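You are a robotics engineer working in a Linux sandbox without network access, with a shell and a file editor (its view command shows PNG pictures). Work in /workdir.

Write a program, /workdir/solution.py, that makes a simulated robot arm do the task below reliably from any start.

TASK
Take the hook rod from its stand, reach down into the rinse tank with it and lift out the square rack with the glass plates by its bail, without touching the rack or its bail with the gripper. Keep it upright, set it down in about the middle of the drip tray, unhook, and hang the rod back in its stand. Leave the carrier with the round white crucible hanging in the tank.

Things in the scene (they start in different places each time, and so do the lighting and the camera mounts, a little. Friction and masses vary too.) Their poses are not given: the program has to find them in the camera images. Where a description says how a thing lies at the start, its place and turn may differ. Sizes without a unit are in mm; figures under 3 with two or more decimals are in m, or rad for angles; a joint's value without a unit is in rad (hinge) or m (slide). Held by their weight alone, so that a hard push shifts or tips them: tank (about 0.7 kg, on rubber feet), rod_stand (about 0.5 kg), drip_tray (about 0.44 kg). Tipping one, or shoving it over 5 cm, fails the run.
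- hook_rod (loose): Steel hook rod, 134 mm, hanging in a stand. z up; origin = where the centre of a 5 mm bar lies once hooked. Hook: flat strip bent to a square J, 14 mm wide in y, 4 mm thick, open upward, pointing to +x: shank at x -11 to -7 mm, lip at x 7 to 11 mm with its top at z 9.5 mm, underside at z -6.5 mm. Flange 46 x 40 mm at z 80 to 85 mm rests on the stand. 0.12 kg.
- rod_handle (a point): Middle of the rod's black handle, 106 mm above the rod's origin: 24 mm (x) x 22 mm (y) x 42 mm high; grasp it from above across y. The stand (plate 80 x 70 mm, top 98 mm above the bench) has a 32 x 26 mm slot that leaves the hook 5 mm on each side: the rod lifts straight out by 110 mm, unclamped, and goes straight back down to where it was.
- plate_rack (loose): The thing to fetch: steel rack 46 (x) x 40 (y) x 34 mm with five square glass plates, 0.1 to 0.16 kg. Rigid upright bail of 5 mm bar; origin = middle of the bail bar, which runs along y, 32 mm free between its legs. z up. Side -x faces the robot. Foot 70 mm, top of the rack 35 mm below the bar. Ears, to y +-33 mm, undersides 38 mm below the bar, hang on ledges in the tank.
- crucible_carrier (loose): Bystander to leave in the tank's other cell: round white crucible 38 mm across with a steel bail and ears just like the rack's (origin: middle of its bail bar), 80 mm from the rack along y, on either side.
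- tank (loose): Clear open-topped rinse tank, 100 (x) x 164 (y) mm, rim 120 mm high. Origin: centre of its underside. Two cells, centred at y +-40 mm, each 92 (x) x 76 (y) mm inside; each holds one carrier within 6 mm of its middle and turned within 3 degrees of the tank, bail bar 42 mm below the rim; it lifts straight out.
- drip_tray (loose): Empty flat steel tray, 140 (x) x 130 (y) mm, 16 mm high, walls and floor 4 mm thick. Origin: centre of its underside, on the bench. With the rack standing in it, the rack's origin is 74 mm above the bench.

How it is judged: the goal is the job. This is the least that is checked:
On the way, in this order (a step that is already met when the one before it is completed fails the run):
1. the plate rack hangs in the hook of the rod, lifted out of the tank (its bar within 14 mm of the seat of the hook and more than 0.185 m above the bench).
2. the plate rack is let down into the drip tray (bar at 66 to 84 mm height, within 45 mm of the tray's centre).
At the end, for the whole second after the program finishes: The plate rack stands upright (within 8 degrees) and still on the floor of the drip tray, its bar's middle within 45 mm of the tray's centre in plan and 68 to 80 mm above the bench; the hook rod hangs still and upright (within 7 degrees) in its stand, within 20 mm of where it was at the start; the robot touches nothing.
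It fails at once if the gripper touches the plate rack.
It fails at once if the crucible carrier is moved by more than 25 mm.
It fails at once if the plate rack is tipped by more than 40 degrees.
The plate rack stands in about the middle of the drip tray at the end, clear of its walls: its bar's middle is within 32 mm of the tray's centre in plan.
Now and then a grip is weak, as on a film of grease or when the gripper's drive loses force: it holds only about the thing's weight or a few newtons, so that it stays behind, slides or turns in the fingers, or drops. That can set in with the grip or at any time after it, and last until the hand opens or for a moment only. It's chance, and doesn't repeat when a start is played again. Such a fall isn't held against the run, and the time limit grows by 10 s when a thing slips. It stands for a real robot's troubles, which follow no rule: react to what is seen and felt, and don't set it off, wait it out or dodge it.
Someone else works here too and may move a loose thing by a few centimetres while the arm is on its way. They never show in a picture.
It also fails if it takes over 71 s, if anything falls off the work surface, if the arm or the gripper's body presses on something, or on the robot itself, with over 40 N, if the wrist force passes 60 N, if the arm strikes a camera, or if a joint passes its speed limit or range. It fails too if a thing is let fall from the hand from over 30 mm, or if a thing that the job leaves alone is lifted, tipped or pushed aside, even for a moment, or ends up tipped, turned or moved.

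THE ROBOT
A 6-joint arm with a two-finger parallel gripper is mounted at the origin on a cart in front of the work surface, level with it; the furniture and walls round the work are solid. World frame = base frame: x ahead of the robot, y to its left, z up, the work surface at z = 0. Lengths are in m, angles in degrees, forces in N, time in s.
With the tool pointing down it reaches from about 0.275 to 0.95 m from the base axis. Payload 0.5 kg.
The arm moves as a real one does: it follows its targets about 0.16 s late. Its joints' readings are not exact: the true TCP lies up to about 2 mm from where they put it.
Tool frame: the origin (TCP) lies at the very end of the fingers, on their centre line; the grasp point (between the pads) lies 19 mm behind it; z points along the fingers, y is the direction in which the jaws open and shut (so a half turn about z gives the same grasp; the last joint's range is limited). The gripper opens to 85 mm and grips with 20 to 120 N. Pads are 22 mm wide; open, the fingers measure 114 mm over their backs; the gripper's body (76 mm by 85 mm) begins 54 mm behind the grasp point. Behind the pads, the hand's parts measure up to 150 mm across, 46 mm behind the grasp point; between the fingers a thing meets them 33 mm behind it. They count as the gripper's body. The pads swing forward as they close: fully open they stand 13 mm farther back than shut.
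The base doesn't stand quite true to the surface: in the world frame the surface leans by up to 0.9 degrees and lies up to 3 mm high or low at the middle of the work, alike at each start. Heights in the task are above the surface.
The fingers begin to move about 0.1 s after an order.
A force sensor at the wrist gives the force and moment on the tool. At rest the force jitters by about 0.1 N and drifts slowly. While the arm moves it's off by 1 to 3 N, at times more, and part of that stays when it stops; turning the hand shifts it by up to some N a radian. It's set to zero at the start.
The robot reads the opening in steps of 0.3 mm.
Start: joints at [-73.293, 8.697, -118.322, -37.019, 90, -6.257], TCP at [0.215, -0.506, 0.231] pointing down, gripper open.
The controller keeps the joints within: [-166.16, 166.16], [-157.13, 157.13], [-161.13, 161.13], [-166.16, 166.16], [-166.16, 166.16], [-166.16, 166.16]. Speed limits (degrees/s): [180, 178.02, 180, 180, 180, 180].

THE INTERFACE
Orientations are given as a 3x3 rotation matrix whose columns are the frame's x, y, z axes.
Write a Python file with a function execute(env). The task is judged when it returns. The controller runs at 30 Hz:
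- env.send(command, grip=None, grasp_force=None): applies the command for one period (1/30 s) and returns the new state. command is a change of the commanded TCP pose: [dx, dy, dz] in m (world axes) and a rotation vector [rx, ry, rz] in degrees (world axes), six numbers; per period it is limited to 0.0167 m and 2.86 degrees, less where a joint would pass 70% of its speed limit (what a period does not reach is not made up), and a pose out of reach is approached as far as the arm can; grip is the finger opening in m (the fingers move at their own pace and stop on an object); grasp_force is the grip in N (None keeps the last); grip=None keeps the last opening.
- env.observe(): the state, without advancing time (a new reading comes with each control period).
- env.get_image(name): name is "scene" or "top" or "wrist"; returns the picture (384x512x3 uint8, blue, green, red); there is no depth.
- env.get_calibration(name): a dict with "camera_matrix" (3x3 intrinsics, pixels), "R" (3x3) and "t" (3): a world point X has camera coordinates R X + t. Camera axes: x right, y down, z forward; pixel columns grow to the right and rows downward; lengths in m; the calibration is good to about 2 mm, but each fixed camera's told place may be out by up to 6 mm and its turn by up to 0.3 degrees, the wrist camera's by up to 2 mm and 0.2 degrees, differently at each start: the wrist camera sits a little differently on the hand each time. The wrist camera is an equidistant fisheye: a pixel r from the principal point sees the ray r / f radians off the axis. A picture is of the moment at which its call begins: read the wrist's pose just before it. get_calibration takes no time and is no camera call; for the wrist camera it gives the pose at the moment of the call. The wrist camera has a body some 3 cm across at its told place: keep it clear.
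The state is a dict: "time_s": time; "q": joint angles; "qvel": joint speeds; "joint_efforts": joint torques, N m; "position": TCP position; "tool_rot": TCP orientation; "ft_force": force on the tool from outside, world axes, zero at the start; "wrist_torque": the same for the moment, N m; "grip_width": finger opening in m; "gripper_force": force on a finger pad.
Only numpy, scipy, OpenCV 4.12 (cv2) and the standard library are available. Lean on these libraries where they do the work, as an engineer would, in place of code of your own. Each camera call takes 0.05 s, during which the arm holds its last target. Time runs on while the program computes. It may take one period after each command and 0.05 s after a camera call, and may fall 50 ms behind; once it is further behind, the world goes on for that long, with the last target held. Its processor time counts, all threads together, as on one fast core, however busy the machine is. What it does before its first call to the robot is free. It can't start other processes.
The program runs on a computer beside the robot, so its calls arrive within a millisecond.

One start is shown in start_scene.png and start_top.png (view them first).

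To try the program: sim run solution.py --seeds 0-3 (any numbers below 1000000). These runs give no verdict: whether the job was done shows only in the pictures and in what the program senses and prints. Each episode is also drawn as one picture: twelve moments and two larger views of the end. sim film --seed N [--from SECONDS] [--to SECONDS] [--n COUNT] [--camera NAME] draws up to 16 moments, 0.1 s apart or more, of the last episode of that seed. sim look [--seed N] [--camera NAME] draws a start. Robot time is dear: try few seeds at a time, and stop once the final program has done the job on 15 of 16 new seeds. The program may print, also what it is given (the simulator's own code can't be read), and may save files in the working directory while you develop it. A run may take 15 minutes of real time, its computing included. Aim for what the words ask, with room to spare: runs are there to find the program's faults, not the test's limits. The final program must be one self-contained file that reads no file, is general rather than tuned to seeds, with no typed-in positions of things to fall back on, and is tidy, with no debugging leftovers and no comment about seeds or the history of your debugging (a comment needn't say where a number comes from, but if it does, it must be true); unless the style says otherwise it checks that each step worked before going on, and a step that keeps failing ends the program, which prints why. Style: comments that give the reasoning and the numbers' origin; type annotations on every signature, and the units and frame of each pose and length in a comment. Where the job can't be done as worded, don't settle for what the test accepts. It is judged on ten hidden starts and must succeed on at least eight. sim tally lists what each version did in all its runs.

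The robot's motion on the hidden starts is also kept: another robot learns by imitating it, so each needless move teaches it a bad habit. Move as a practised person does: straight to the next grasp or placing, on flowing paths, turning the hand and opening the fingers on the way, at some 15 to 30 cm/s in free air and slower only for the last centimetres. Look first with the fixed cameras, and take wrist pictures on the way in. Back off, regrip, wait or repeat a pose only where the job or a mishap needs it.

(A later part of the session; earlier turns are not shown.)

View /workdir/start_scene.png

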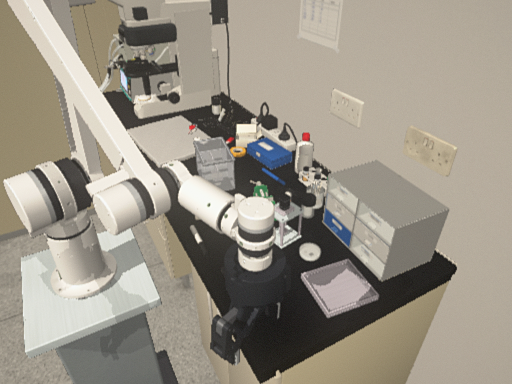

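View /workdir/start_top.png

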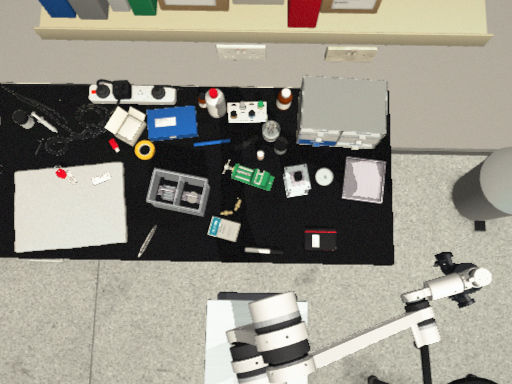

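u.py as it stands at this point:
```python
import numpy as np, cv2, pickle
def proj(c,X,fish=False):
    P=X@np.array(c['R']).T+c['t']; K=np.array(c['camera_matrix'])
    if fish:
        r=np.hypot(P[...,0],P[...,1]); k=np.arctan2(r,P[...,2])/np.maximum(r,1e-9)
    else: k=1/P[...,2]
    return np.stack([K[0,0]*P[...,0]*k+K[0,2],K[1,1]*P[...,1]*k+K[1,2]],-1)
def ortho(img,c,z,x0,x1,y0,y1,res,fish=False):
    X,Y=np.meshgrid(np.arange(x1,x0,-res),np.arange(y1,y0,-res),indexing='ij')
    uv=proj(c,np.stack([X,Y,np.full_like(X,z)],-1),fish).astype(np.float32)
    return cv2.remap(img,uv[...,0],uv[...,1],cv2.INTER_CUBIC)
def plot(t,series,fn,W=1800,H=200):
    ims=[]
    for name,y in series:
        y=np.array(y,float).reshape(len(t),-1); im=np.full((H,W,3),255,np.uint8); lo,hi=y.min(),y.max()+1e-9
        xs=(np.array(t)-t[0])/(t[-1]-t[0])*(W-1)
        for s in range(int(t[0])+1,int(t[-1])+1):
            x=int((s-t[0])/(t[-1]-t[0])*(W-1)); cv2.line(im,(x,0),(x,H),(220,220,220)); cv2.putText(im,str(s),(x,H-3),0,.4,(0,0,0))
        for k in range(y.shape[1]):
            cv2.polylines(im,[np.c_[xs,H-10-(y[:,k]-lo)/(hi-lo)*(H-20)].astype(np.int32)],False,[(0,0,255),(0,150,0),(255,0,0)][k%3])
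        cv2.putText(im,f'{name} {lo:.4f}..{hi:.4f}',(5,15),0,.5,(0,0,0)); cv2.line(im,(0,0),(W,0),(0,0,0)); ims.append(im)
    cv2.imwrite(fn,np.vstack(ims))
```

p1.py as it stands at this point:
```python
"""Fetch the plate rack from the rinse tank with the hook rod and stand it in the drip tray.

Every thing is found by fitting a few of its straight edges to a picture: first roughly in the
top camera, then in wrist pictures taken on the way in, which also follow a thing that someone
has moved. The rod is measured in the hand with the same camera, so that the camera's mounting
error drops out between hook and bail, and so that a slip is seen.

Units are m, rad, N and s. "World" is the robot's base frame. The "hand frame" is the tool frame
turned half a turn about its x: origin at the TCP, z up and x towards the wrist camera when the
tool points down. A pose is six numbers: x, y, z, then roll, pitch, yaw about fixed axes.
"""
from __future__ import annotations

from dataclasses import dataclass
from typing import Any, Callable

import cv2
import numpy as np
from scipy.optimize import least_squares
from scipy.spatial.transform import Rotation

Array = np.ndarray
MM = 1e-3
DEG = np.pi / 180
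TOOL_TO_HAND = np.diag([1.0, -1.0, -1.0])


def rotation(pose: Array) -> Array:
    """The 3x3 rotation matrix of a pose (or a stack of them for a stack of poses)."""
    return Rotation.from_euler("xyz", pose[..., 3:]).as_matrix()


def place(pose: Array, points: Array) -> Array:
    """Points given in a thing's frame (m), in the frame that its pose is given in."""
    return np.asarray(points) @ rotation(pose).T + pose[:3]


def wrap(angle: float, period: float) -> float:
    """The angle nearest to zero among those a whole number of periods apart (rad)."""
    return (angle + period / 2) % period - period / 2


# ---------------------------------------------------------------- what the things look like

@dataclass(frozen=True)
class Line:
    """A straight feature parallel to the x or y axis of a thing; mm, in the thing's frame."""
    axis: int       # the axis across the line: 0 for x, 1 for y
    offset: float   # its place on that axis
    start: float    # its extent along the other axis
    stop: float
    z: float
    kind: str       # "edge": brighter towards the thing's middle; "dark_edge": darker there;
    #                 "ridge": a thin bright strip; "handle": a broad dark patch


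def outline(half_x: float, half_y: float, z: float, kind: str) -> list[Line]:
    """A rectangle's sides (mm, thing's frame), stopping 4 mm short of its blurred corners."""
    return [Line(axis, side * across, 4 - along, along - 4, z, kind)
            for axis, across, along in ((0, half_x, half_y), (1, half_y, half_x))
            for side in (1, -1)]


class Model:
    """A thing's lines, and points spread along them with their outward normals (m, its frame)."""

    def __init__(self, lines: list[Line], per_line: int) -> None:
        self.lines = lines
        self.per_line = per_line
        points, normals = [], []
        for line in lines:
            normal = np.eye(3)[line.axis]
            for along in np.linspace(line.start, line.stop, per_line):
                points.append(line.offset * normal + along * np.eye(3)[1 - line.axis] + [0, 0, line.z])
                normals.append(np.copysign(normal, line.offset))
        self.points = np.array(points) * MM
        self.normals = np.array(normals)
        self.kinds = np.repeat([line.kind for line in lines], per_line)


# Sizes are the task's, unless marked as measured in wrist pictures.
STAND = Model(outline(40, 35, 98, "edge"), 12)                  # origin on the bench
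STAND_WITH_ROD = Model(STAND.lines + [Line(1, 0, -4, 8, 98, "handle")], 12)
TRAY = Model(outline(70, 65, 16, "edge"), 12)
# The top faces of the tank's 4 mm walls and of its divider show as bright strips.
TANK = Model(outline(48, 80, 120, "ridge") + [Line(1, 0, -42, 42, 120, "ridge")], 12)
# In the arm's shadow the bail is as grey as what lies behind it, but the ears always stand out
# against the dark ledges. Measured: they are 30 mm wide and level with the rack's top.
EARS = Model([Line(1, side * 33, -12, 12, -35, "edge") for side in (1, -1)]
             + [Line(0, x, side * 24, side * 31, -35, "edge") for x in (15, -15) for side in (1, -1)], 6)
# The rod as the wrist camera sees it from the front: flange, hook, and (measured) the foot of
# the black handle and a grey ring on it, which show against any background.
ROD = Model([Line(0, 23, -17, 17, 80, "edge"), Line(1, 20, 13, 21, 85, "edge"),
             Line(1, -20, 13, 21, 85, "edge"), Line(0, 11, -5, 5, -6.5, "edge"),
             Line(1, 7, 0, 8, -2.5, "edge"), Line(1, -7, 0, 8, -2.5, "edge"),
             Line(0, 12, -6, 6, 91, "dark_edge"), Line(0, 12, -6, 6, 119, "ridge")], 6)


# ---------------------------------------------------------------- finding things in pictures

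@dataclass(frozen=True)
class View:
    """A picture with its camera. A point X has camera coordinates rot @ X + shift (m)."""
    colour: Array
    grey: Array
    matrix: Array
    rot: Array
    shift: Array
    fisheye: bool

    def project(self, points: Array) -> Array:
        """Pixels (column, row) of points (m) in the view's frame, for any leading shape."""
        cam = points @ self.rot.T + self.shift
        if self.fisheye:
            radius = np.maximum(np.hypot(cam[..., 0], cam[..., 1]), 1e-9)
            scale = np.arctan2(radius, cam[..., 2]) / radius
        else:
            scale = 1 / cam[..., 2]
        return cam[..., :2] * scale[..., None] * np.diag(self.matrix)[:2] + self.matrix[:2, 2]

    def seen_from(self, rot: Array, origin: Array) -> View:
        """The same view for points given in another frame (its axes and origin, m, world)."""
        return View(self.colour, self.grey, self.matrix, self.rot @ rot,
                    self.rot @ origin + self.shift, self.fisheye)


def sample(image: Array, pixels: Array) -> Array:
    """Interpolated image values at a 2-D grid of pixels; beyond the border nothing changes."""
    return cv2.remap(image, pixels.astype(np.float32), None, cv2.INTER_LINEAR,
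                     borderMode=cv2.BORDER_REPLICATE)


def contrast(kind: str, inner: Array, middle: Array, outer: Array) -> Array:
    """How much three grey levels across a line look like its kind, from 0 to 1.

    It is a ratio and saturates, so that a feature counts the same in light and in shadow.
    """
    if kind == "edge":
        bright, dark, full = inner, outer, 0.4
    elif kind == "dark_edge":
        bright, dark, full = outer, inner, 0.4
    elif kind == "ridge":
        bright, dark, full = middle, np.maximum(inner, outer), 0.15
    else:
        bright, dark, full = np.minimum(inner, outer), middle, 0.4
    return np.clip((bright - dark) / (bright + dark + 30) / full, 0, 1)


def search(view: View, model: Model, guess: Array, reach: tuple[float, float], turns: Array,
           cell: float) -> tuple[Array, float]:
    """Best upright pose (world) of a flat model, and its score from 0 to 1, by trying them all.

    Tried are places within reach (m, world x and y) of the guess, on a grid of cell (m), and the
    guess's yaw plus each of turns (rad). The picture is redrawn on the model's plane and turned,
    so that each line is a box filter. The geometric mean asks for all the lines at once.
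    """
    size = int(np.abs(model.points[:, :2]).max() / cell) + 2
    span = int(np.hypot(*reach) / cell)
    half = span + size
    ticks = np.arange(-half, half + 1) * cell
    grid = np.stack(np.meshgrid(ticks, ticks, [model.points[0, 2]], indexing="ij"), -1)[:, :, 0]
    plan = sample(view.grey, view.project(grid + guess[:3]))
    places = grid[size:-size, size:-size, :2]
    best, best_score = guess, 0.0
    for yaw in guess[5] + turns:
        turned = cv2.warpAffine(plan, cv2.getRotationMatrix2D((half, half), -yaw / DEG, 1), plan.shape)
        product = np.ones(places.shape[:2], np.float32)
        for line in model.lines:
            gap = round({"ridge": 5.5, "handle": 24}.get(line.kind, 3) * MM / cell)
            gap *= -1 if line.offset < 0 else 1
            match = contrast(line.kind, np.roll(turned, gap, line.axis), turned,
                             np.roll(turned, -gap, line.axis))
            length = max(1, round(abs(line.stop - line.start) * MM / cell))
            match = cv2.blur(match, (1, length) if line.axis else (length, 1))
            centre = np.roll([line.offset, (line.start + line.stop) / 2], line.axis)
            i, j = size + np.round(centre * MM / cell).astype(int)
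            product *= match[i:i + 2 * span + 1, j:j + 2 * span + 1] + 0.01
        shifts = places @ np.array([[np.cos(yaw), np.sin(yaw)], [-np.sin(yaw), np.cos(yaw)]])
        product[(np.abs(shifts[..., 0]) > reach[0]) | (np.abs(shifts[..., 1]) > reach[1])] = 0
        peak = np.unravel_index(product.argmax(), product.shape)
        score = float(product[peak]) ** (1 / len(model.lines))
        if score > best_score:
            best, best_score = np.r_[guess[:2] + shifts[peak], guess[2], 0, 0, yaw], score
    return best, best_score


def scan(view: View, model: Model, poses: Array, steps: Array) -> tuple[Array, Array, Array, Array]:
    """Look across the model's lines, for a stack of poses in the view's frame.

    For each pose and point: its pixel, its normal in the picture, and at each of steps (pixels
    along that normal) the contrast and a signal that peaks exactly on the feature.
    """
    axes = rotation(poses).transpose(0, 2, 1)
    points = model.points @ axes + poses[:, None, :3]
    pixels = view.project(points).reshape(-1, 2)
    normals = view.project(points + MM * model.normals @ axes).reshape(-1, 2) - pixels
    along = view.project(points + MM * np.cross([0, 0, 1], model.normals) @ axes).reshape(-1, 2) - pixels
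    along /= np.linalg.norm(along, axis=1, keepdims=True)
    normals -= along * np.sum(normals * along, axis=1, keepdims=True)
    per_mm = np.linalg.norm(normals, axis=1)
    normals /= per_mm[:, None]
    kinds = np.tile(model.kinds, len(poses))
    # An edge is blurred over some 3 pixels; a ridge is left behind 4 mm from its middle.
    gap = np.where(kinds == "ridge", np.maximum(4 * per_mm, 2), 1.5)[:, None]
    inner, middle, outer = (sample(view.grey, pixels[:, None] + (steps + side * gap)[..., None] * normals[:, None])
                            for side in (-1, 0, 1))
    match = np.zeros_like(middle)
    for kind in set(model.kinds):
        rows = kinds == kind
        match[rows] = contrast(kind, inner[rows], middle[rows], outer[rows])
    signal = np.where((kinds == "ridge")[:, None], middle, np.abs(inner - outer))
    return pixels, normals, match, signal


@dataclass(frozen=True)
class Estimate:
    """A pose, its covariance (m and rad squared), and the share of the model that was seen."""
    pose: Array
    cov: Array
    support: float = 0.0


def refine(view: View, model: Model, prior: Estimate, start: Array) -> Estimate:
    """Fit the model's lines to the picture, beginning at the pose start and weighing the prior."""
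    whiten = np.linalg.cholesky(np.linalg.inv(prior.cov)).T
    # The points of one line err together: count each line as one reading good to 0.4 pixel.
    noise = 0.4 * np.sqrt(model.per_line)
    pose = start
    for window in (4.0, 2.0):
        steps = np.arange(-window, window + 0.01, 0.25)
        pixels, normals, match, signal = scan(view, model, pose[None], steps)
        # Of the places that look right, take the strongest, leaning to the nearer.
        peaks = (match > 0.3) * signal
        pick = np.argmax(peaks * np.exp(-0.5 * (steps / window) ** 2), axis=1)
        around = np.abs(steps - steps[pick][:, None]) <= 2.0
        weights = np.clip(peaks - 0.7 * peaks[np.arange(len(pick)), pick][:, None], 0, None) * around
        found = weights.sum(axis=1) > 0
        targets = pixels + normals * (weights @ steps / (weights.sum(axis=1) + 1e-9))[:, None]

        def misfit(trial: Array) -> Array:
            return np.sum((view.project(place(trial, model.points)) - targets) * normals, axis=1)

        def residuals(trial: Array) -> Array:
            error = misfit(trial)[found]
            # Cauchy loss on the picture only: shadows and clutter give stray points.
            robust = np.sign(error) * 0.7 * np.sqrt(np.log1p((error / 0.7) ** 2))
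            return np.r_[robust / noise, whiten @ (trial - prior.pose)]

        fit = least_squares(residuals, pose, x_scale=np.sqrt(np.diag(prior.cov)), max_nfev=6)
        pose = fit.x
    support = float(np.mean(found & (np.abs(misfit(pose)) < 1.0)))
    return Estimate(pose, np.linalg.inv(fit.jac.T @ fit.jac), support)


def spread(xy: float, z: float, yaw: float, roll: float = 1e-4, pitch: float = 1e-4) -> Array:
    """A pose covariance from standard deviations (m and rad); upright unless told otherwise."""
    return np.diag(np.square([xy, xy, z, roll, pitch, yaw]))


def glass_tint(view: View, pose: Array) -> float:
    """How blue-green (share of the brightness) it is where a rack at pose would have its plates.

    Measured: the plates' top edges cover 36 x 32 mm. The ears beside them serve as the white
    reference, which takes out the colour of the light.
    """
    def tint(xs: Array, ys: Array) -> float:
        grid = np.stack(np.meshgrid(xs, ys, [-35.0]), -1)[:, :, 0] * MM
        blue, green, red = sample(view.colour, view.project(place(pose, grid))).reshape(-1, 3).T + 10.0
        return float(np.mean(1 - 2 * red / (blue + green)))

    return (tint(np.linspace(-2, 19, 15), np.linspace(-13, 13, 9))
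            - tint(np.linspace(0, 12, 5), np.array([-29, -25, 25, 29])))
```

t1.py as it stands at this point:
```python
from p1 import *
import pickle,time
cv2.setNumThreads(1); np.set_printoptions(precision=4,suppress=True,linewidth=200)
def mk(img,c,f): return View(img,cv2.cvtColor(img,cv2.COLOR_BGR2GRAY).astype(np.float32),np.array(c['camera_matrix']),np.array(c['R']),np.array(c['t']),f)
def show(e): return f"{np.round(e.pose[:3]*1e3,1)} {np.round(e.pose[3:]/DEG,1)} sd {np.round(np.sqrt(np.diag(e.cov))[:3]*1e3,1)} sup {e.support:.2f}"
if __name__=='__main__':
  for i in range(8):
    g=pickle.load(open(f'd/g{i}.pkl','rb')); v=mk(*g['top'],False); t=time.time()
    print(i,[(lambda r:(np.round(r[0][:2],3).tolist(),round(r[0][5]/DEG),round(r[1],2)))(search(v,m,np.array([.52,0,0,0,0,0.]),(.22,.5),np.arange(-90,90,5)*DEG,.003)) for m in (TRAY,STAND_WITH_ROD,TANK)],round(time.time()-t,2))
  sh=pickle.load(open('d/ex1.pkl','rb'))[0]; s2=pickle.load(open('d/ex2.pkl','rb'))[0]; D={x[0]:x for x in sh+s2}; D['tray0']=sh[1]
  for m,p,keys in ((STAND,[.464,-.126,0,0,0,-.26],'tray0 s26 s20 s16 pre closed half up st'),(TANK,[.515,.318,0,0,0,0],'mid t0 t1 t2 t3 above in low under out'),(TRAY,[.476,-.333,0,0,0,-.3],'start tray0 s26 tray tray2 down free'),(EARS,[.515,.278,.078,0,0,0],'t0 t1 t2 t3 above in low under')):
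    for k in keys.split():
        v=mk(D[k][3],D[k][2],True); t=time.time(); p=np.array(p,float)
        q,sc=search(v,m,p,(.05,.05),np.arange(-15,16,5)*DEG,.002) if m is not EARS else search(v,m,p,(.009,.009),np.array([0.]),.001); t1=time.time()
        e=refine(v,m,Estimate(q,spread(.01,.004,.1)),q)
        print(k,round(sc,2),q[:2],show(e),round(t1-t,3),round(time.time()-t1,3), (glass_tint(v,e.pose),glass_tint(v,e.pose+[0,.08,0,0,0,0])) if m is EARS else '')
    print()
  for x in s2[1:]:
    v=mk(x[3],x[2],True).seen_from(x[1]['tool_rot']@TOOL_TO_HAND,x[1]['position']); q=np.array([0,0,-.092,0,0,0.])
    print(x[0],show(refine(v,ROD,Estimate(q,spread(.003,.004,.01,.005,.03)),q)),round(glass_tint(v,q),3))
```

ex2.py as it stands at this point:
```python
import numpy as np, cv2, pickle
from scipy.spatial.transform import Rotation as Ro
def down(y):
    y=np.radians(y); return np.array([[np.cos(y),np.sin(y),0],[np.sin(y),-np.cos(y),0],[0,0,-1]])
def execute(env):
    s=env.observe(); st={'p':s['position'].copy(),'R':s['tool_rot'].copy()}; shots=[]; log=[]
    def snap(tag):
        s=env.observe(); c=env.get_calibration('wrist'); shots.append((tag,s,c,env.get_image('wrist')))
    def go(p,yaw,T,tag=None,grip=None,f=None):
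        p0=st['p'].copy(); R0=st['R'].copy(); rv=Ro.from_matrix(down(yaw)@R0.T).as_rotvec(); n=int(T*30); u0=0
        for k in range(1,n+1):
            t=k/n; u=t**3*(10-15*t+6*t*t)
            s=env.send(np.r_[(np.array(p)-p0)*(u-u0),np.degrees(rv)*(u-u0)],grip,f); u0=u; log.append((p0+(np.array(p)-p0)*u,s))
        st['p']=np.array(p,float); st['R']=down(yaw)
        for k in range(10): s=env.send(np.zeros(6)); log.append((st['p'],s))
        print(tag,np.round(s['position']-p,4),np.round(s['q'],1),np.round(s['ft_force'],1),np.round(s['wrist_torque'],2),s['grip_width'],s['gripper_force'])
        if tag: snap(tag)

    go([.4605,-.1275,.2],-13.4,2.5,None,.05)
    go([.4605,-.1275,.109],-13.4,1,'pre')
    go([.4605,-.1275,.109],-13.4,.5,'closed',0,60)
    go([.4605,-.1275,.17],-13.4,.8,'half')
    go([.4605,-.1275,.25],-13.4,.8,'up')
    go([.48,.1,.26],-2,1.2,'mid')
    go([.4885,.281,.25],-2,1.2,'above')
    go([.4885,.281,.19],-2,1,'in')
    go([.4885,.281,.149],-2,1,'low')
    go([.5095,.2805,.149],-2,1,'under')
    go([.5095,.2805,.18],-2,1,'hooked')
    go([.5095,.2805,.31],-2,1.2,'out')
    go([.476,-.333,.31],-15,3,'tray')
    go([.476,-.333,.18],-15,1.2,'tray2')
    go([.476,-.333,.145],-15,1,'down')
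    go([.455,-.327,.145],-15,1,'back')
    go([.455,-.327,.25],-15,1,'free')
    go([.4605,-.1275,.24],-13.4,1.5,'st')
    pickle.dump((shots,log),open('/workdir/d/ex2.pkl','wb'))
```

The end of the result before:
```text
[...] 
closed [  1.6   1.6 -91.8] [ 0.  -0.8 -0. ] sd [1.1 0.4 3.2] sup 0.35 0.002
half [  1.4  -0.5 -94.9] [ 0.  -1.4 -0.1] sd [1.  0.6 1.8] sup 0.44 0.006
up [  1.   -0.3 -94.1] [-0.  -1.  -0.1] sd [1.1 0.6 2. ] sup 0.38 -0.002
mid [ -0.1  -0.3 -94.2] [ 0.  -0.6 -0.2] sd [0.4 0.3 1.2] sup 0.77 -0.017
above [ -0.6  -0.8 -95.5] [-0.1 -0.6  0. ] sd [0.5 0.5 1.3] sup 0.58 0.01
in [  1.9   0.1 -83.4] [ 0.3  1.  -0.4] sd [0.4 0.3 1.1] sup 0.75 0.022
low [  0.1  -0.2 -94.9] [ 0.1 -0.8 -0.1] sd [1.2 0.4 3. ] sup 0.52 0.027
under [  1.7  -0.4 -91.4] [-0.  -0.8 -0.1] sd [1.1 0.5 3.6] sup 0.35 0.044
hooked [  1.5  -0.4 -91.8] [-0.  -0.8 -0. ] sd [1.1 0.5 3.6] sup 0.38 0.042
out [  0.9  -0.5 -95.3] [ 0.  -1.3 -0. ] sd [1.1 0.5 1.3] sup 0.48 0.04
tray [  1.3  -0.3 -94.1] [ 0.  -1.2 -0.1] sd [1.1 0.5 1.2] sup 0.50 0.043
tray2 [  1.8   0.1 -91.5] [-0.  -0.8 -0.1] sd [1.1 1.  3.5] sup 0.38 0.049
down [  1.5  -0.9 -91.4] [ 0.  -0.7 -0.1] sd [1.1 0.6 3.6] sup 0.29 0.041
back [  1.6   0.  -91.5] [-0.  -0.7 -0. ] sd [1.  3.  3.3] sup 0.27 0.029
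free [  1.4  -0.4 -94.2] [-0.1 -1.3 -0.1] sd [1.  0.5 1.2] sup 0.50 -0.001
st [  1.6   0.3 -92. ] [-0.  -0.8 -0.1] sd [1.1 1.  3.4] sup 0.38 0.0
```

```bash
cd /workdir; cat > t2.py <<'E'
from t1 import *
s2=pickle.load(open('d/ex2.pkl','rb'))[0]; D={x[0]:x for x in s2}
out=[]
for k in ('mid','tray'):
    x=D[k]; v=mk(x[3],x[2],True).seen_from(x[1]['tool_rot']@TOOL_TO_HAND,x[1]['position'])
    S=7; im=cv2.resize(np.clip(x[3][165:305,250:360]*1.8,0,255).astype(np.uint8),None,fx=S,fy=S,interpolation=cv2.INTER_CUBIC)
    q=np.array([-.0001,-.0003,-.0942,0,-.6*DEG,0])
    for p in v.project(place(q,ROD.points)): cv2.circle(im,np.round((p-[250,165]+.5)*S).astype(int),2,(0,0,255),-1)
    out.append(im)
    zs=np.arange(80,130,1.); print(np.c_[zs,sample(v.grey,v.project(place(q,np.c_[0*zs+12,0*zs,zs]*MM))[None])[0]].T.round())
cv2.imwrite('d/m.png',np.hstack(out))
x=D['pre'];print(x[1]['position'])
E
python3 t2.py
```

View /workdir/d/m.png

```text
[[ 80.  81.  82.  83.  84.  85.  86.  87.  88.  89.  90.  91.  92.  93.  94.  95.  96.  97.  98.  99. 100. 101. 102. 103. 104. 105. 106. 107. 108. 109. 110. 111. 112. 113. 114. 115. 116. 117. 118.
  119. 120. 121. 122. 123. 124. 125. 126. 127. 128. 129.]
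 [127. 127. 125. 126. 126. 126. 126. 125. 122. 108.  80.  52.  35.  45.  56.  60.  48.  36.  30.  26.  25.  23.  20.  20.  23.  24.  20.  22.  21.  22.  24.  26.  23.  20.  23.  27.  27.  37.  57.
   68.  52.  32.  25.  23.  24.  23.  22.  26.  25.  26.]]
[[ 80.  81.  82.  83.  84.  85.  86.  87.  88.  89.  90.  91.  92.  93.  94.  95.  96.  97.  98.  99. 100. 101. 102. 103. 104. 105. 106. 107. 108. 109. 110. 111. 112. 113. 114. 115. 116. 117. 118.
  119. 120. 121. 122. 123. 124. 125. 126. 127. 128. 129.]
 [123. 124. 126. 125. 125. 125. 125. 124. 120. 106.  79.  50.  33.  44.  55.  59.  48.  34.  25.  21.  21.  24.  25.  23.  21.  22.  24.  24.  23.  26.  28.  26.  26.  24.  23.  26.  28.  38.  57.
   68.  54.  32.  22.  22.  22.  24.  25.  26.  26.  25.]]
[ 0.4612 -0.1283  0.1104]
```

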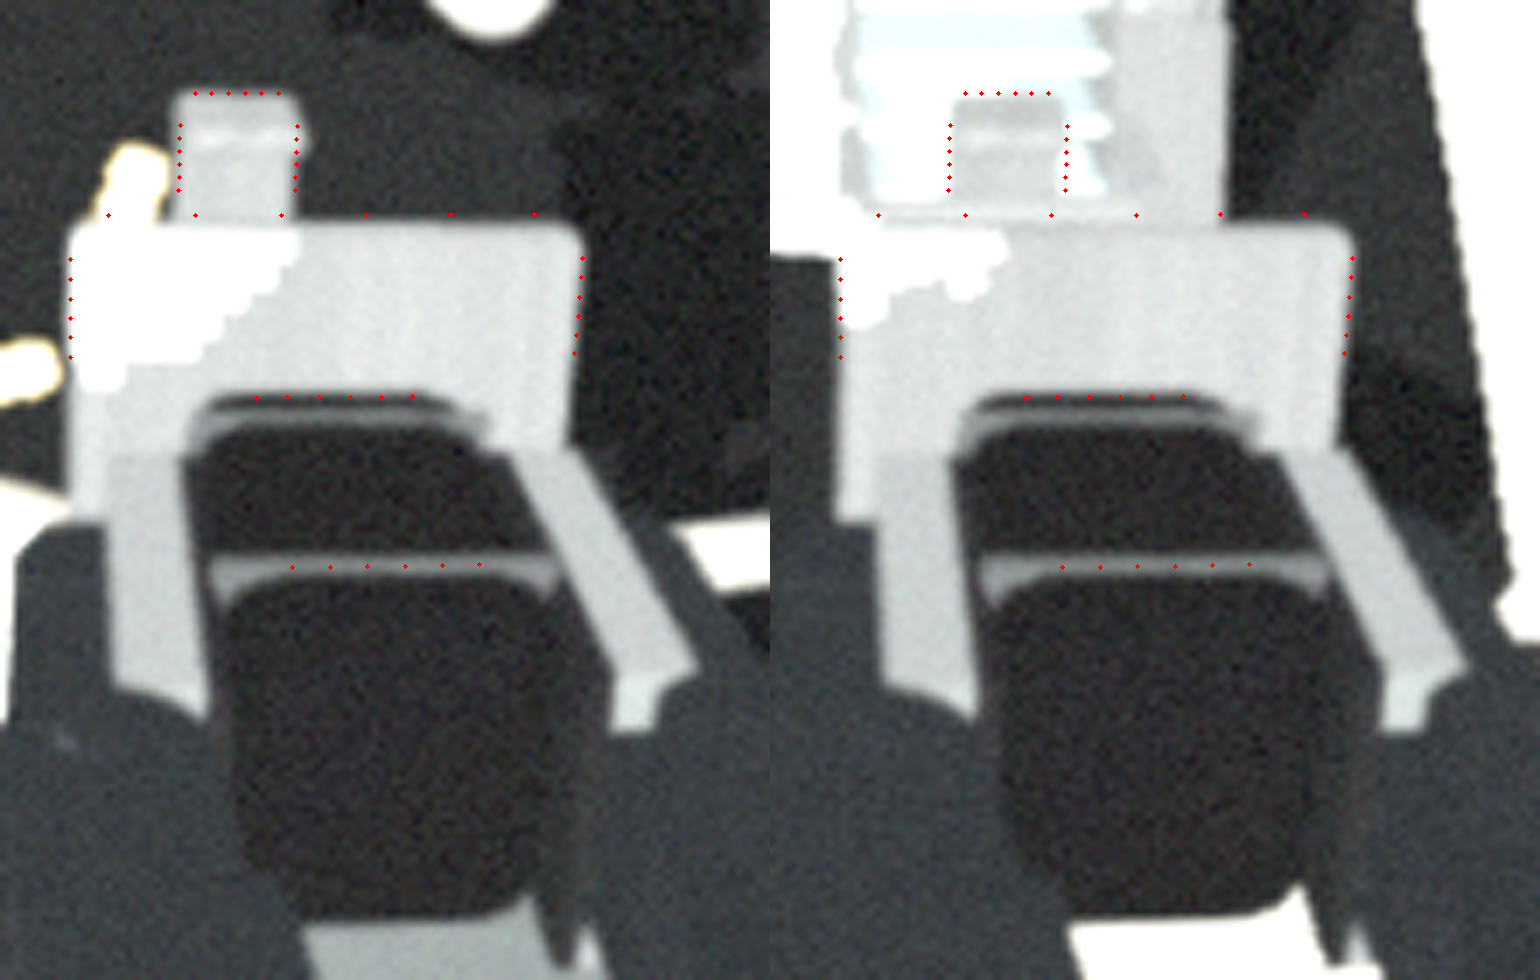

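```bash
cd /workdir; python3 - <<'E'
s=open('p1.py').read()
s=s.replace('''    #                 "ridge": a thin bright strip; "handle": a broad dark patch''','''    #                 "ridge": a thin bright strip; "screw", "handle": a small, a broad dark patch''')
s=s.replace('''STAND = Model(outline(40, 35, 98, "edge"), 12)                  # origin on the bench
STAND_WITH_ROD = Model(STAND.lines + [Line(1, 0, -4, 8, 98, "handle")], 12)
''','''# The stand's origin is on the bench. Its top plate is told from the like base plate under it by
# four screws (measured: 6 mm in from the edges), and from other white things by the handle.
STAND = Model(outline(40, 35, 98, "edge")
              + [Line(0, x, y - 1, y + 1, 98, "screw") for x in (34, -34) for y in (29, -29)], 8)
STAND_FROM_AFAR = Model(outline(40, 35, 98, "edge") + [Line(1, 0, -4, 8, 98, "handle")], 8)
''')
a=s.index('# The rod as the wrist'); b=s.index('# ------',a)
s=s[:a]+'''# The rod as the wrist camera sees it from the front, with its origin in the middle of the handle.
# The handle's foot and its two grey rings (measured) show against any background; the flange and
# the hook only against a dark one.
HANDLE = Model([Line(0, 12, -6, 6, -16.5, "dark_edge"), Line(0, 12, -6, 6, -11.7, "ridge"),
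                Line(0, 12, -6, 6, 12.5, "ridge")], 6)
ROD = Model(HANDLE.lines + [Line(0, 23, -17, 17, -24.5, "edge"), Line(0, 11, -5, 5, -112.5, "edge")]
            + [Line(1, side * 20, 13, 21, -21, "edge") for side in (1, -1)]
            + [Line(1, side * 7, 0, 8, -108.5, "edge") for side in (1, -1)], 6)


'''+s[b:]
s=s.replace('"ridge": a thin bright strip;','"ridge", "ring": a bright strip, a fine one;\n    #                ')
s=s.replace('-11.7, "ridge"','-11.7, "ring"').replace('12.5, "ridge"','12.5, "ring"')
s=s.replace('''    elif kind == "ridge":
        bright, dark, full = middle, np.maximum(inner, outer), 0.15
    else:''','''    elif kind in ("ridge", "ring"):
        bright, dark, full = middle, np.maximum(inner, outer), 0.15
    elif kind == "screw":
        bright, dark, full = np.minimum(inner, outer), middle, 0.15
    else:''')
s=s.replace('''round({"ridge": 5.5, "handle": 24}.get(line.kind, 3) * MM / cell)''','''round(FLANK[line.kind] * MM / cell)''')
s=s.replace("+ 0.01\n        shifts","+ 0.03\n        shifts")
s=s.replace('''    # An edge is blurred over some 3 pixels; a ridge is left behind 4 mm from its middle.
    gap = np.where(kinds == "ridge", np.maximum(4 * per_mm, 2), 1.5)[:, None]
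''','''    is_edge = np.isin(kinds, ("edge", "dark_edge"))
    flanks = np.tile(np.repeat([FLANK[line.kind] for line in model.lines], model.per_line), len(poses))
    # An edge is blurred over some 3 pixels, however far away it is.
    gap = np.where(is_edge, 1.5, np.maximum(0.8 * flanks * per_mm, 2))[:, None]
''')
s=s.replace('''    signal = np.where((kinds == "ridge")[:, None], middle, np.abs(inner - outer))
''','''    # The lens blurs light, not grey levels: undo the gamma, or bright things would look too big.
    signal = np.where(is_edge[:, None], np.abs(inner ** 2.2 - outer ** 2.2), np.abs(2 * middle - inner - outer))
''')
s=s.replace('''def outline(''','''# How far to either side of each kind of line its surroundings are read, mm.
FLANK = {"edge": 3.0, "dark_edge": 3.0, "ridge": 5.5, "ring": 1.2, "screw": 5.0, "handle": 24.0}


def outline(''')
s+='''

def squareness(view: View, pose: Array) -> float:
    """Brightness at the corners of a rack at pose, as a share of that of its ears.

    The round crucible leaves these corners empty, so that the dark floor of the tank shows.
    """
    spots = [[[x, y, -35] for x in xs for y in ys]
             for xs, ys in (((-19.5, 19.5), (-18, 18)), ((-8, 8), (-27, 27)))]
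    corners, ears = sample(view.grey, view.project(place(pose, np.array(spots) * MM)))
    return float(np.mean(np.minimum(corners / (ears.min() + 1), 1)))
'''
open('p1.py','w').write(s)
t=open('t1.py').read().replace('STAND_WITH_ROD','STAND_FROM_AFAR').replace('q=np.array([0,0,-.092,0,0,0.])','q=np.array([0,0,.012,0,0,0.])').replace("round(glass_tint(v,q),3)","refine(v,HANDLE,Estimate(q,spread(.003,.001,.01,.005,.01)),q).support")
t=t.replace("(glass_tint(v,e.pose),glass_tint(v,e.pose+[0,.08,0,0,0,0]))","np.round([f(v,e.pose+[0,d,0,0,0,0]) for f in (glass_tint,squareness) for d in (0,.08)],3)")
t=t.replace("  sh=pickle","""    q=search(v,TANK,np.array([.52,0,0,0,0,0.]),(.22,.5),np.arange(-90,90,5)*DEG,.003)[0]; e=refine(v,TANK,Estimate(q,spread(.01,.001,.1)),q)
    for sd in (1,-1):
        c=np.r_[place(e.pose,[0,sd*.04,.078]),e.pose[3:]]; r,sc=search(v,EARS,c,(.007,.007),np.array([0.]),.001); print('    ',sd,round(sc,2),round(glass_tint(v,r),3),round(squareness(v,r),2),round(e.support,2))
  sh=pickle""")
open('t1.py','w').write(t)
E
OMP_NUM_THREADS=1 python3 t1.py
python3 - <<'E'
from u import *
sh,log=pickle.load(open('/workdir/d/ex2.pkl','rb'))
for p,s in log:
    if 5.2<s['time_s']<6.0 or 10.7<s['time_s']<11.7: print(round(s['time_s'],2),np.round(p[2]*1e3,1),np.round((s['position']-p)*1e3,1),np.round(s['ft_force'],1))
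E
```

```text
0 [([0.521, -0.226], 35, 0.97), ([0.433, -0.029], -20, 0.83), ([0.478, 0.245], -20, 0.84)] 0.48
     1 0.61 -0.029 0.15 0.97
     -1 0.58 0.025 0.78 0.97
1 [([0.476, -0.332], -20, 0.86), ([0.464, -0.128], -15, 0.83), ([0.514, 0.318], 0, 0.74)] 0.5
     1 0.53 -0.019 0.32 0.93
     -1 0.6 0.024 0.99 0.93
2 [([0.556, -0.285], 0, 0.92), ([0.451, -0.117], 0, 0.87), ([0.547, 0.228], 0, 0.65)] 0.51
     1 0.77 0.031 0.75 0.85
     -1 0.75 -0.014 0.25 0.85
3 [([0.47, -0.325], -15, 0.83), ([0.458, 0.081], -10, 0.84), ([0.474, 0.323], 15, 0.84)] 0.5
     1 0.74 -0.022 0.25 0.95
     -1 0.7 0.037 0.92 0.95
4 [([0.504, -0.291], -5, 0.79), ([0.463, -0.097], -15, 0.79), ([0.542, 0.255], -15, 0.56)] 0.49
     1 0.67 0.009 0.84 0.85
     -1 0.75 0.006 0.18 0.85
5 [([0.517, -0.237], 20, 0.98), ([0.408, -0.07], -25, 0.77), ([0.537, 0.25], 10, 0.68)] 0.54
     1 0.91 0.015 0.16 0.93
     -1 0.83 0.028 0.63 0.93
6 [([0.532, -0.347], -5, 0.93), ([0.443, -0.086], 20, 0.63), ([0.474, 0.286], 15, 0.76)] 0.55
     1 0.89 0.027 0.22 0.92
     -1 0.69 0.013 0.62 0.92
7 [([0.497, -0.224], -15, 0.86), ([0.439, 0.003], 40, 0.69), ([0.472, 0.267], -25, 0.73)] 0.51
     1 0.67 -0.001 0.25 0.95
     -1 0.66 0.011 0.65 0.95
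tray0 0.43 [ 0.4601 -0.125 ] [ 460.3 -127.7    0.3] [  0.  -0. -13.] sd [0.6 1.3 1.8] sup 0.83 0.006 0.009 
s26 0.6 [ 0.4616 -0.1274] [ 460.4 -126.5   -1.2] [ -0.   -0.  -13.3] sd [0.4 0.3 1.4] sup 0.98 0.006 0.009 
s20 0.61 [ 0.4616 -0.1274] [ 460.3 -127.    -1.4] [  0.   -0.  -13.5] sd [0.3 0.3 1. ] sup 0.98 0.005 0.008 
s16 0.61 [ 0.4616 -0.1274] [ 460.1 -127.3   -1.5] [  0.   -0.  -13.5] sd [0.3 0.2 0.7] sup 0.97 0.006 0.008 
pre 0.5 [ 0.461  -0.1294] [ 459.7 -127.6   -1.8] [  0.   -0.  -13.5] sd [0.2 0.3 0.6] sup 0.66 0.005 0.007 
closed 0.32 [ 0.4827 -0.1353] [ 483.2 -133.1   -0.7] [  0.    0.  -12.8] sd [0.3 0.2 0.9] sup 0.30 0.005 0.009 
half 0.54 [ 0.4596 -0.1269] [ 459.9 -127.1   -1.4] [  0.   -0.  -13.4] sd [0.3 0.3 0.8] sup 0.80 0.005 0.008 
up 0.52 [ 0.4596 -0.1269] [ 460.3 -126.6   -0.8] [ -0.   -0.  -13.5] sd [0.4 0.3 1.6] sup 0.73 0.005 0.008 
st 0.56 [ 0.4596 -0.1269] [ 460.2 -126.6   -0.6] [ -0.   -0.  -13.7] sd [0.4 0.3 1.5] sup 0.73 0.005 0.008 

mid 0.69 [0.509 0.318] [508.7 319.3  -1.4] [-0. -0. -2.] sd [0.4 0.9 1.2] sup 1.00 0.007 0.008 
t0 0.73 [0.509 0.318] [508.8 319.3  -1.5] [-0.  -0.  -2.1] sd [0.4 0.5 1.2] sup 0.92 0.006 0.008 
t1 0.83 [0.509 0.32 ] [508.6 319.6  -2. ] [ 0.  -0.  -2.2] sd [0.3 0.3 1. ] sup 0.95 0.006 0.008 
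t2 0.67 [0.509 0.318] [508.7 319.1  -2.6] [ 0.  -0.  -2.1] sd [0.3 0.2 0.6] sup 0.95 0.006 0.008 
t3 0.88 [0.511 0.32 ] [508.9 319.3  -2.7] [ 0.  -0.  -2.1] sd [0.3 0.2 0.6] sup 1.00 0.006 0.007 
above 0.71 [0.509 0.32 ] [508.6 319.5  -2.1] [ 0.  -0.  -2.2] sd [0.3 0.3 1. ] sup 0.85 0.006 0.008 
in 0.63 [0.511 0.318] [508.8 319.1  -2.4] [-0.  -0.  -2.1] sd [0.3 0.2 0.6] sup 0.90 0.006 0.008 
low 0.59 [0.511 0.318] [509.  318.8  -2.3] [-0. -0. -2.] sd [0.2 0.2 0.4] sup 0.90 0.006 0.008 
under 0.5 [0.511 0.318] [509.1 318.8  -2.5] [-0.  -0.  -1.9] sd [0.3 0.2 0.5] sup 0.77 0.007 0.008 
out 0.59 [0.511 0.32 ] [508.7 319.9  -1.8] [-0.  -0.  -2.1] sd [0.4 0.4 1.4] sup 0.80 0.006 0.007 

start 0.92 [ 0.4705 -0.3439] [ 470.2 -343.9    0.3] [ -0.   -0.  -17.9] sd [1.3 1.6 2.6] sup 0.75 0.005 0.008 
tray0 1.03 [ 0.4722 -0.3318] [ 473.2 -331.7   -1.6] [  0.   -0.  -17.7] sd [0.5 0.4 1.5] sup 1.00 0.005 0.008 
s26 0.88 [ 0.4728 -0.3299] [ 473.4 -331.4   -1.2] [  0.   -0.  -17.9] sd [0.5 1.  1.7] sup 0.94 0.005 0.007 
tray 0.81 [ 0.4722 -0.3318] [ 473.5 -331.6   -0. ] [ -0.    0.  -17.5] sd [0.6 0.5 2.1] sup 0.79 0.005 0.009 
tray2 0.84 [ 0.4741 -0.3324] [ 472.8 -332.1   -2.2] [  0.   -0.  -17.7] sd [0.4 0.3 1.2] sup 0.83 0.005 0.007 
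down 0.93 [ 0.476 -0.333] [ 472.6 -332.4   -2.6] [  0.   -0.  -17.7] sd [0.4 0.3 1. ] sup 0.81 0.005 0.008 
free 0.8 [ 0.4741 -0.3324] [ 473.1 -331.8   -1.3] [ -0.   -0.  -17.8] sd [0.5 0.4 1.6] sup 0.83 0.005 0.008 

t0 0.67 [0.508 0.278] [508.8 275.2  78.1] [ 0.  -0.  -1.1] sd [0.6 0.6 3.4] sup 0.69 0.001 0.008 [ 0.018 -0.015  0.638  0.785]
t1 1.0 [0.51 0.28] [508.4 280.5  73.9] [ 0. -0. -1.] sd [0.5 0.4 2.6] sup 1.00 0.001 0.008 [ 0.024 -0.017  1.     0.695]
t2 1.01 [0.508 0.28 ] [508.2 280.   73.2] [ 0.  -0.  -1.1] sd [0.4 0.3 1.9] sup 0.97 0.001 0.008 [ 0.029 -0.018  0.965  0.69 ]
t3 0.48 [0.509 0.282] [508.3 280.7  75.2] [ 0.  -0.  -0.5] sd [1.6 1.6 3.4] sup 0.47 0.001 0.008 [ 0.042 -0.02   0.975  0.738]
above 1.01 [0.509 0.28 ] [508.4 280.5  73.6] [ 0.  -0.  -1.2] sd [0.4 0.4 2.5] sup 1.00 0.001 0.008 [ 0.021 -0.016  0.981  0.691]
in 1.01 [0.508 0.28 ] [508.2 280.1  73.1] [ 0.  -0.  -1.2] sd [0.4 0.3 2. ] sup 1.00 0.001 0.008 [ 0.028 -0.018  0.986  0.699]
low 0.99 [0.508 0.28 ] [508.6 279.8  74. ] [ 0. -0. -1.] sd [0.4 0.3 1.6] sup 1.00 0.001 0.007 [ 0.033 -0.018  0.975  0.668]
under 0.55 [0.509 0.28 ] [508.5 279.8  74.2] [-0.  -0.  -1.2] sd [0.5 0.3 1.7] sup 0.81 0.001 0.007 [ 0.037 -0.02   1.     0.617]

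closed [-0.8  1.6 13.1] [ 0.  -0.5  0. ] sd [1.3 0.5 2.9] sup 0.43 1.0
half [-1.8 -0.4 10.8] [ 0.  -0.9 -0. ] sd [1.1 0.7 2.5] sup 0.46 1.0
up [-2.  -0.4 10.5] [-0.  -0.8 -0.1] sd [0.9 0.5 2. ] sup 0.48 1.0
mid [-2.4 -0.6  9.6] [ 0.  -0.8 -0.1] sd [0.5 0.3 1.1] sup 0.91 1.0
above [-2.6 -0.8  9.2] [-0.1 -0.8  0. ] sd [0.6 0.3 1.3] sup 0.69 1.0
in [-1.7 -0.7 11.2] [ 0.2 -0.4 -0.1] sd [1.1 0.3 2.4] sup 0.74 1.0
low [-2.3 -0.6  9.9] [ 0.2 -0.9 -0.2] sd [1.1 0.3 2.7] sup 0.59 1.0
under [-1.3 -0.7 11.9] [-0.  -0.6  0. ] sd [1.4 0.3 3.2] sup 0.44 1.0
hooked [-1.6 -0.7 11.4] [-0.  -0.6  0. ] sd [1.3 0.3 3.1] sup 0.46 1.0
out [-2.4 -0.7  9.5] [ 0. -1. -0.] sd [0.6 0.3 1.3] sup 0.56 1.0
tray [-2.2 -0.6  9.9] [-0.  -0.8 -0.1] sd [0.5 0.3 1.2] sup 0.59 1.0
tray2 [-1.1 -0.2 12.4] [-0.  -0.6 -0. ] sd [1.4 0.8 3.1] sup 0.44 1.0
down [-1.2 -1.  12.3] [-0.  -0.5 -0. ] sd [1.4 0.6 3.2] sup 0.35 1.0
back [-0.6  0.  13.4] [-0.  -0.5 -0.1] sd [1.4 3.  3.2] sup 0.33 1.0
free [-2.3 -0.6  9.8] [-0.1 -0.9  0. ] sd [0.6 0.3 1.2] sup 0.57 1.0
st [-1.5 -0.1 11.6] [ 0.  -0.6 -0.1] sd [1.1 0.7 2.5] sup 0.48 1.0
5.23 111.2 [ 0.6 -0.7 -0.8] [-4.9 -0.5  6. ]
5.27 112.9 [ 0.6 -0.7 -2.6] [-4.8 -0.5  5.9]
5.3 115.3 [ 0.6 -0.7 -5. ] [-4.9 -0.3  5.7]
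5.33 118.3 [ 0.6 -0.7 -8. ] [-2.5 -1.5  6.2]
5.37 121.8 [  0.1  -0.5 -11.5] [-2.4 -1.3  3.9]
5.4 125.8 [ -1.   -0.  -15.4] [-3.3 -0.8 -1.5]
5.43 130.1 [ -2.4   0.6 -19.1] [-3.6 -1.1 -2.5]
5.47 134.8 [ -3.5   1.  -22.1] [-4.  -0.8 -2.3]
5.5 139.5 [ -4.2   1.3 -24. ] [-3.1 -1.4 -3.2]
5.53 144.2 [ -4.3   1.4 -25. ] [-3.  -1.2 -2.1]
5.57 148.9 [ -4.2   1.3 -25.4] [-4.1 -1.4 -1.4]
5.6 153.2 [ -4.    1.2 -25.2] [-4.  -0.9 -1.3]
5.63 157.2 [ -3.8   1.1 -24.4] [-4.3 -0.6 -1.4]
5.67 160.7 [ -3.5   1.  -23.1] [-2.7 -1.  -0.6]
5.7 163.7 [ -3.3   0.9 -21.4] [-3.6 -1.2 -1.1]
5.73 166.1 [ -3.1   0.8 -19.3] [-2.9 -1.4  0. ]
5.77 167.8 [ -2.9   0.8 -16.8] [-3.3 -1.2 -1.1]
5.8 169.0 [ -2.7   0.7 -14.2] [-3.4 -0.9 -1. ]
5.83 169.7 [ -2.6   0.6 -11.6] [-3.3 -1.1 -1.3]
5.87 170.0 [-2.4  0.6 -9. ] [-3.3 -1.3 -0.8]
5.9 170.0 [-2.2  0.5 -6.7] [-3.7 -1.7 -0.5]
5.93 170.0 [-1.9  0.3 -4.8] [-3.1 -0.7 -0.8]
5.97 170.0 [-1.5  0.2 -3.3] [-3.2 -1.3 -0.4]
10.73 249.5 [ 0.3 -0.9  1.5] [-4.2 -1.7 -1.5]
10.77 248.8 [ 0.3 -0.9  2.1] [-4.3 -1.5 -0.9]
10.8 247.9 [ 0.3 -0.8  2.9] [-4.3 -1.7 -1.3]
10.83 246.5 [ 0.3 -0.6  4.1] [-4.3 -1.7 -1.1]
10.87 244.8 [ 0.5 -0.4  5.7] [-4.4 -1.7 -1. ]
10.9 242.7 [ 0.9 -0.2  7.6] [-4.  -1.5 -1. ]
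10.93 240.2 [1.3 0.  9.8] [-4.2 -1.9 -1.5]
10.97 237.4 [ 2.   0.3 12.1] [-4.1 -1.4 -1.2]
11.0 234.3 [ 2.6  0.6 14.5] [-3.6 -1.4 -1.1]
11.03 231.0 [ 3.   0.8 16.3] [-3.8 -1.8 -0.4]
11.07 227.4 [ 2.9  0.8 17.5] [-3.7 -1.4 -0.9]
11.1 223.7 [ 2.6  0.6 18.1] [-4.1 -2.4 -1.1]
11.13 220.0 [ 2.2  0.4 18.4] [-4.3 -2.1 -0.8]
11.17 216.3 [ 1.7  0.2 18.3] [-5.1 -1.3 -1.5]
11.2 212.6 [ 1.3  0.1 18. ] [-4.8 -0.9 -1.7]
11.23 209.0 [ 1.  -0.1 17.6] [-4.4 -0.9 -1.2]
11.27 205.7 [ 0.8 -0.2 16.9] [-4.7 -1.5 -0.9]
11.3 202.6 [ 0.6 -0.3 16.1] [-4.6 -2.  -0.9]
11.33 199.8 [ 0.4 -0.3 15.1] [-4.8 -1.7 -1.6]
11.37 197.3 [ 0.3 -0.4 13.9] [-4.5 -1.9 -1.3]
11.4 195.2 [ 0.2 -0.4 12.6] [-4.1 -1.9 -1.5]
11.43 193.5 [ 0.1 -0.5 11.1] [-3.9 -1.7 -2.3]
11.47 192.1 [ 0.1 -0.5  9.5] [-4.4 -1.7 -2.4]
11.5 191.2 [-0.  -0.5  7.9] [-4.3 -1.5 -2.5]
11.53 190.5 [-0.  -0.5  6.3] [-4.3 -1.7 -1.3]
11.57 190.2 [-0.1 -0.6  4.8] [-4.2 -1.3 -1.6]
11.6 190.0 [-0.1 -0.6  3.5] [-4.4 -1.5 -1.4]
11.63 190.0 [-0.1 -0.6  2.4] [-4.4 -1.8 -0.8]
11.67 190.0 [-0.  -0.5  1.7] [-4.3 -1.9 -1.2]
```

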